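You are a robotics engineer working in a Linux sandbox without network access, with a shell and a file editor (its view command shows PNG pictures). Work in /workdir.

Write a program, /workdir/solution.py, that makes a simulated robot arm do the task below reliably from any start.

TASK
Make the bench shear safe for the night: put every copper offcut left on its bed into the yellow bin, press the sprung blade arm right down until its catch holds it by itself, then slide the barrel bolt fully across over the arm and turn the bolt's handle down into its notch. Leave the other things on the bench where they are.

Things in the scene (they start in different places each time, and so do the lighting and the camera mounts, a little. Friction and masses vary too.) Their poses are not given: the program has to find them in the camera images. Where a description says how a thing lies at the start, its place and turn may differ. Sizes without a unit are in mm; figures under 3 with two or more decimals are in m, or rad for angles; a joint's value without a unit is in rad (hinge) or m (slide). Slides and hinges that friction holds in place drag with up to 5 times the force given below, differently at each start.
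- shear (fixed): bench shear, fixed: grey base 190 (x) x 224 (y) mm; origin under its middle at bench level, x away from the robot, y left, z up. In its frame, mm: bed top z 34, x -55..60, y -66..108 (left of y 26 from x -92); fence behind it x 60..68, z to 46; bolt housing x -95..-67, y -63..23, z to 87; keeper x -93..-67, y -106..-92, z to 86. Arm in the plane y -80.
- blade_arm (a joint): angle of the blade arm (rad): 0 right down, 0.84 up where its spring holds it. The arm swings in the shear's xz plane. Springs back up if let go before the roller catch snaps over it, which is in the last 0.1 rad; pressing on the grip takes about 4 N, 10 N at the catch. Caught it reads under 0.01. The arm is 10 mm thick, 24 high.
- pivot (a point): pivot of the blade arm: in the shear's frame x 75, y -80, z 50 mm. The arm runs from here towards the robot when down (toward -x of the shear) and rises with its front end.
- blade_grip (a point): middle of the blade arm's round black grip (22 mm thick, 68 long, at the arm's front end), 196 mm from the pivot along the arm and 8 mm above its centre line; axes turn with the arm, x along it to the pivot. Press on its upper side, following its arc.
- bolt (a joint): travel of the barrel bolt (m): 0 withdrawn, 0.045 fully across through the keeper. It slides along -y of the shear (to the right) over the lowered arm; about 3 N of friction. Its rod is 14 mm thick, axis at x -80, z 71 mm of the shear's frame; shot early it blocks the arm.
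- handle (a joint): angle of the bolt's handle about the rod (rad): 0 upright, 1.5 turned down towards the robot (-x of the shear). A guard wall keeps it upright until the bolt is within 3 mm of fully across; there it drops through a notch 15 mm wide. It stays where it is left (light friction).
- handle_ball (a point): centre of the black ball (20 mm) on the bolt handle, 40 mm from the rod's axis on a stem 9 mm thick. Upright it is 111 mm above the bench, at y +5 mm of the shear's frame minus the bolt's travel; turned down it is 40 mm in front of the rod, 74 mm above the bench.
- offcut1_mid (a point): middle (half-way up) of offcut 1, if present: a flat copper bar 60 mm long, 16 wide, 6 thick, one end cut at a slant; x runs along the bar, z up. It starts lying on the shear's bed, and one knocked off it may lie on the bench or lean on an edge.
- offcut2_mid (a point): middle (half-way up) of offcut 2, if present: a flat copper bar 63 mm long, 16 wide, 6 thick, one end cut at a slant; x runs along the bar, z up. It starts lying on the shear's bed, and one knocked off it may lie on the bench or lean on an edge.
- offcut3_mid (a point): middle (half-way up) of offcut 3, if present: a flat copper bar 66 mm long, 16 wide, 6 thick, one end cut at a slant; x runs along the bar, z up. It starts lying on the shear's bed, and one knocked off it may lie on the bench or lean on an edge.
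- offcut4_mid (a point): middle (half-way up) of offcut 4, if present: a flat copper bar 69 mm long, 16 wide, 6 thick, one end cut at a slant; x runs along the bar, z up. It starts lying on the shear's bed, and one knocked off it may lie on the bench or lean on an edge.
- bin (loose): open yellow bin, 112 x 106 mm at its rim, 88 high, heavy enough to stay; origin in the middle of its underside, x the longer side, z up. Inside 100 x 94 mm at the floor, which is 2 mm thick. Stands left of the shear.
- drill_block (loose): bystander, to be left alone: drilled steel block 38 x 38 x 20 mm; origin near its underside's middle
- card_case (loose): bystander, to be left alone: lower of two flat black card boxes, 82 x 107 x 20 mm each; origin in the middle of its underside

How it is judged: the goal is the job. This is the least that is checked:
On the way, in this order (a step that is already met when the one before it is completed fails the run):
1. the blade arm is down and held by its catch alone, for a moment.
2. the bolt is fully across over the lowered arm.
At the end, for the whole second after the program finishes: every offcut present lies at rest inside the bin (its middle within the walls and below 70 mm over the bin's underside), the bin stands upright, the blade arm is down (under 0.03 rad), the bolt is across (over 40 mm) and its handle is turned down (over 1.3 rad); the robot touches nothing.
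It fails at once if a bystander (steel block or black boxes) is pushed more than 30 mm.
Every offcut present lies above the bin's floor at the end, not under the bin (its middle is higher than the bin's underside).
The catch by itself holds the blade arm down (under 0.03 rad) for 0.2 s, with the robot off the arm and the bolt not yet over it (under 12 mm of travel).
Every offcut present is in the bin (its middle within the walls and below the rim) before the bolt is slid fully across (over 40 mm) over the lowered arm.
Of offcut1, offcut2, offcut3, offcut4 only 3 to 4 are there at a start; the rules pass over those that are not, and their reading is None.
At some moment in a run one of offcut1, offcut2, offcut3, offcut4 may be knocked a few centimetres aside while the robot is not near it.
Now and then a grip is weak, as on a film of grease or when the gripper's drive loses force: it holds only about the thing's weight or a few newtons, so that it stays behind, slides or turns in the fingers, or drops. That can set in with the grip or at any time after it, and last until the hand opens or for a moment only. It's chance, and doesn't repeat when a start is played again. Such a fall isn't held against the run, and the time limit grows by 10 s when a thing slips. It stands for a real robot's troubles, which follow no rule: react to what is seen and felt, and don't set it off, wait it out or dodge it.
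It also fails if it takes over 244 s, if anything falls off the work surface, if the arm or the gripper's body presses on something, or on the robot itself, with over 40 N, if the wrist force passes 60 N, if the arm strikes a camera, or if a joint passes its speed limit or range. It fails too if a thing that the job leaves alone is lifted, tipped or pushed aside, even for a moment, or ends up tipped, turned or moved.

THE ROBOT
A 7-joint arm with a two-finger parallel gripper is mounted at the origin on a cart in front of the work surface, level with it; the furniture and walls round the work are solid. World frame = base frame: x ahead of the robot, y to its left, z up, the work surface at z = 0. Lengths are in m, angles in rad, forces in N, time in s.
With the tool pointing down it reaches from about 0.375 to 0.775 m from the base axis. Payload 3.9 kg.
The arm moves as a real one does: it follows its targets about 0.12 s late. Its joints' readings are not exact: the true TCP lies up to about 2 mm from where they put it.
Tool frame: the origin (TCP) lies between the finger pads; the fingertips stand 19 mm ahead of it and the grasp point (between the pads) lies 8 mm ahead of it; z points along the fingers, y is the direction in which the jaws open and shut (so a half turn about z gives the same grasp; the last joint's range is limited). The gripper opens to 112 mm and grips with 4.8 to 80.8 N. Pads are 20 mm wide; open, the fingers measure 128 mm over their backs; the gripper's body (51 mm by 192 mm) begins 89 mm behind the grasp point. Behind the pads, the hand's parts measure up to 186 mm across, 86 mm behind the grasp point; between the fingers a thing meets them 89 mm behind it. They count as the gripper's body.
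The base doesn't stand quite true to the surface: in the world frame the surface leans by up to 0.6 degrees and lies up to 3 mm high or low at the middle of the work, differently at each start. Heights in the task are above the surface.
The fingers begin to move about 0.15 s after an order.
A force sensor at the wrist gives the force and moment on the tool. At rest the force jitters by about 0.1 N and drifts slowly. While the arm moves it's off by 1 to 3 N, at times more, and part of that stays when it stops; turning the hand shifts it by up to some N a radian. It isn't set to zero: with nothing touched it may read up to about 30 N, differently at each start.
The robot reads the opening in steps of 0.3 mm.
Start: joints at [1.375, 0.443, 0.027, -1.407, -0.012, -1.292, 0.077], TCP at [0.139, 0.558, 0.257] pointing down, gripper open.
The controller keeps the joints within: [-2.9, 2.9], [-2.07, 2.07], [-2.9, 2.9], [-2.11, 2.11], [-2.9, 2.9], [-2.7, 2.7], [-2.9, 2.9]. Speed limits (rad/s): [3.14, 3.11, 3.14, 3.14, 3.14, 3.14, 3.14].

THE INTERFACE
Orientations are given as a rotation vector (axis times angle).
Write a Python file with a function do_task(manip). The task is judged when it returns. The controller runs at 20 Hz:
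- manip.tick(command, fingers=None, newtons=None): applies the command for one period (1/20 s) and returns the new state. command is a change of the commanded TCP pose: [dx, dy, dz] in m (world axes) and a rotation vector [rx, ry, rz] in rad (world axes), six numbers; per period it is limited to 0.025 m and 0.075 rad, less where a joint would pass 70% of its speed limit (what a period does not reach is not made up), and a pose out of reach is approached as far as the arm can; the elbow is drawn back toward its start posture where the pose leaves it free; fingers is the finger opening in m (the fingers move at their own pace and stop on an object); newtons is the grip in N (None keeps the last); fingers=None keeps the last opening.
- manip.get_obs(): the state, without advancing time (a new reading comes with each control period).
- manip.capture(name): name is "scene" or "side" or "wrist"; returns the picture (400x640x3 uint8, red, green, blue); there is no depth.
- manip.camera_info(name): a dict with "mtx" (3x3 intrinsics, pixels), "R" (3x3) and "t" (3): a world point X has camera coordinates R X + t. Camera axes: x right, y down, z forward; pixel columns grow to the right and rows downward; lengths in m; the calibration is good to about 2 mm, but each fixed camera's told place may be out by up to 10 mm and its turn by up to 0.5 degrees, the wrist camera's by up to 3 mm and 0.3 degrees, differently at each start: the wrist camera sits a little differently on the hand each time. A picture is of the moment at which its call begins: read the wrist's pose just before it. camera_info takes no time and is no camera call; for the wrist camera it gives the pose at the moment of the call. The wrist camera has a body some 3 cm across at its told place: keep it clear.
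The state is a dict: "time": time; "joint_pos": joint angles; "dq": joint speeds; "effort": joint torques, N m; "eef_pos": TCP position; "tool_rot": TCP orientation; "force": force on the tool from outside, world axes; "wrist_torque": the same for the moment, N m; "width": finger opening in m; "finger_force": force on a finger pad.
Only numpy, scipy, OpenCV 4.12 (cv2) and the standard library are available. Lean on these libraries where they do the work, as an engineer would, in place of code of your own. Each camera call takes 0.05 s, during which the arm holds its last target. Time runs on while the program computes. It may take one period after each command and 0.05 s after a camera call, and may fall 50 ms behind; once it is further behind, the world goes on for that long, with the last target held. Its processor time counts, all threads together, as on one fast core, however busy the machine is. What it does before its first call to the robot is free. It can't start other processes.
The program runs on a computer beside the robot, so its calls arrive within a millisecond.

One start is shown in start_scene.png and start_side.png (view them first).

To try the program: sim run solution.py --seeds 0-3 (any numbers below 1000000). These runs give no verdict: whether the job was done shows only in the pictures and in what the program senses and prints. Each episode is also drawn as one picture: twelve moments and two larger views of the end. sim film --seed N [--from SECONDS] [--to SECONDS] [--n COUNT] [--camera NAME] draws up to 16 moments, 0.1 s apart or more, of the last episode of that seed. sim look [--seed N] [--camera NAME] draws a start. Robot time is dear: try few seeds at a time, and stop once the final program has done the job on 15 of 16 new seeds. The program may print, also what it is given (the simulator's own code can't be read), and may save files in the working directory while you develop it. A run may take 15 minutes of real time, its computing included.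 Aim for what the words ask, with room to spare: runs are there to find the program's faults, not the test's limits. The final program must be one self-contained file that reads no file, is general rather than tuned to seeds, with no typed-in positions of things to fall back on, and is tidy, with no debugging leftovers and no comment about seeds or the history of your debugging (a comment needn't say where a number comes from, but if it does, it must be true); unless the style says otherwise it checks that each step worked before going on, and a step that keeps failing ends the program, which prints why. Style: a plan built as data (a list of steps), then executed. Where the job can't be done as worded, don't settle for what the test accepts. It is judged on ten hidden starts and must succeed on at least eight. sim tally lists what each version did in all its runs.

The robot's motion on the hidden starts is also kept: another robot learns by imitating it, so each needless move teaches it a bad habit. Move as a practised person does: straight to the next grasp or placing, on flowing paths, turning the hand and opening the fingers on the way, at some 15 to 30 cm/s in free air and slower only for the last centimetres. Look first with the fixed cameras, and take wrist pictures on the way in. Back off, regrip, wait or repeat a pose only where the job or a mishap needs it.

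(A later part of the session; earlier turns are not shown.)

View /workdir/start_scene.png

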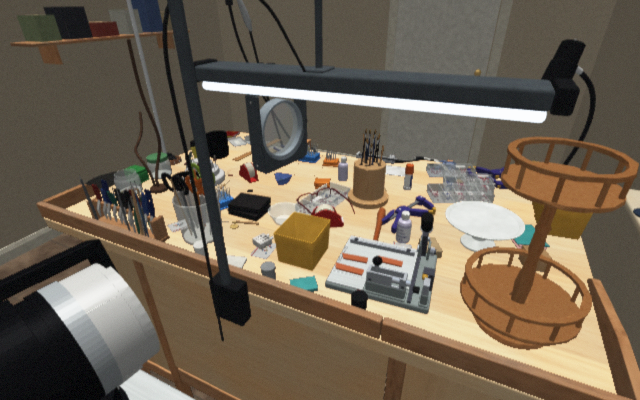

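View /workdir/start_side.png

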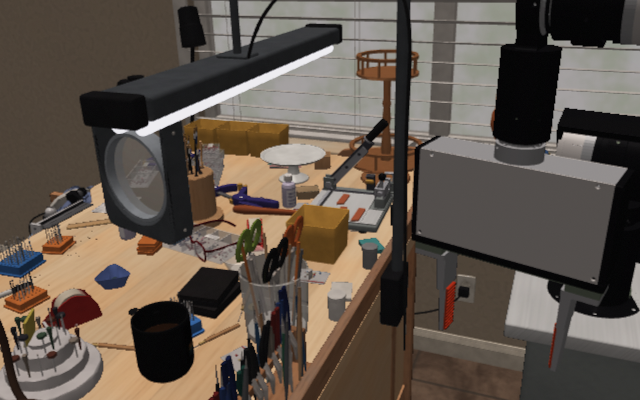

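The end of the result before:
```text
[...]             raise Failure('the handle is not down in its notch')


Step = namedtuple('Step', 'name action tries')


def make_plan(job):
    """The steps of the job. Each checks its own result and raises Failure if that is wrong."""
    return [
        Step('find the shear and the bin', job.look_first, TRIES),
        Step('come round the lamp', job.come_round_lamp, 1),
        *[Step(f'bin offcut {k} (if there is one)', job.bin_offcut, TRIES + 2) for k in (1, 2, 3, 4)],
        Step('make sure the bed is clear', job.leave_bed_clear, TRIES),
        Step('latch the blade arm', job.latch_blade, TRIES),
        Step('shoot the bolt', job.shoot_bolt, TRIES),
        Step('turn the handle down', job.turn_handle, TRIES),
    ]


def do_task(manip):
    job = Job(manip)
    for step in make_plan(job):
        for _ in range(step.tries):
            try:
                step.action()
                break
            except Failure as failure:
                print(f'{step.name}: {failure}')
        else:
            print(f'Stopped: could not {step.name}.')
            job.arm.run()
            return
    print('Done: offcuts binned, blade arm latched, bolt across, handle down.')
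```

View /workdir/pics/film_106_300.png

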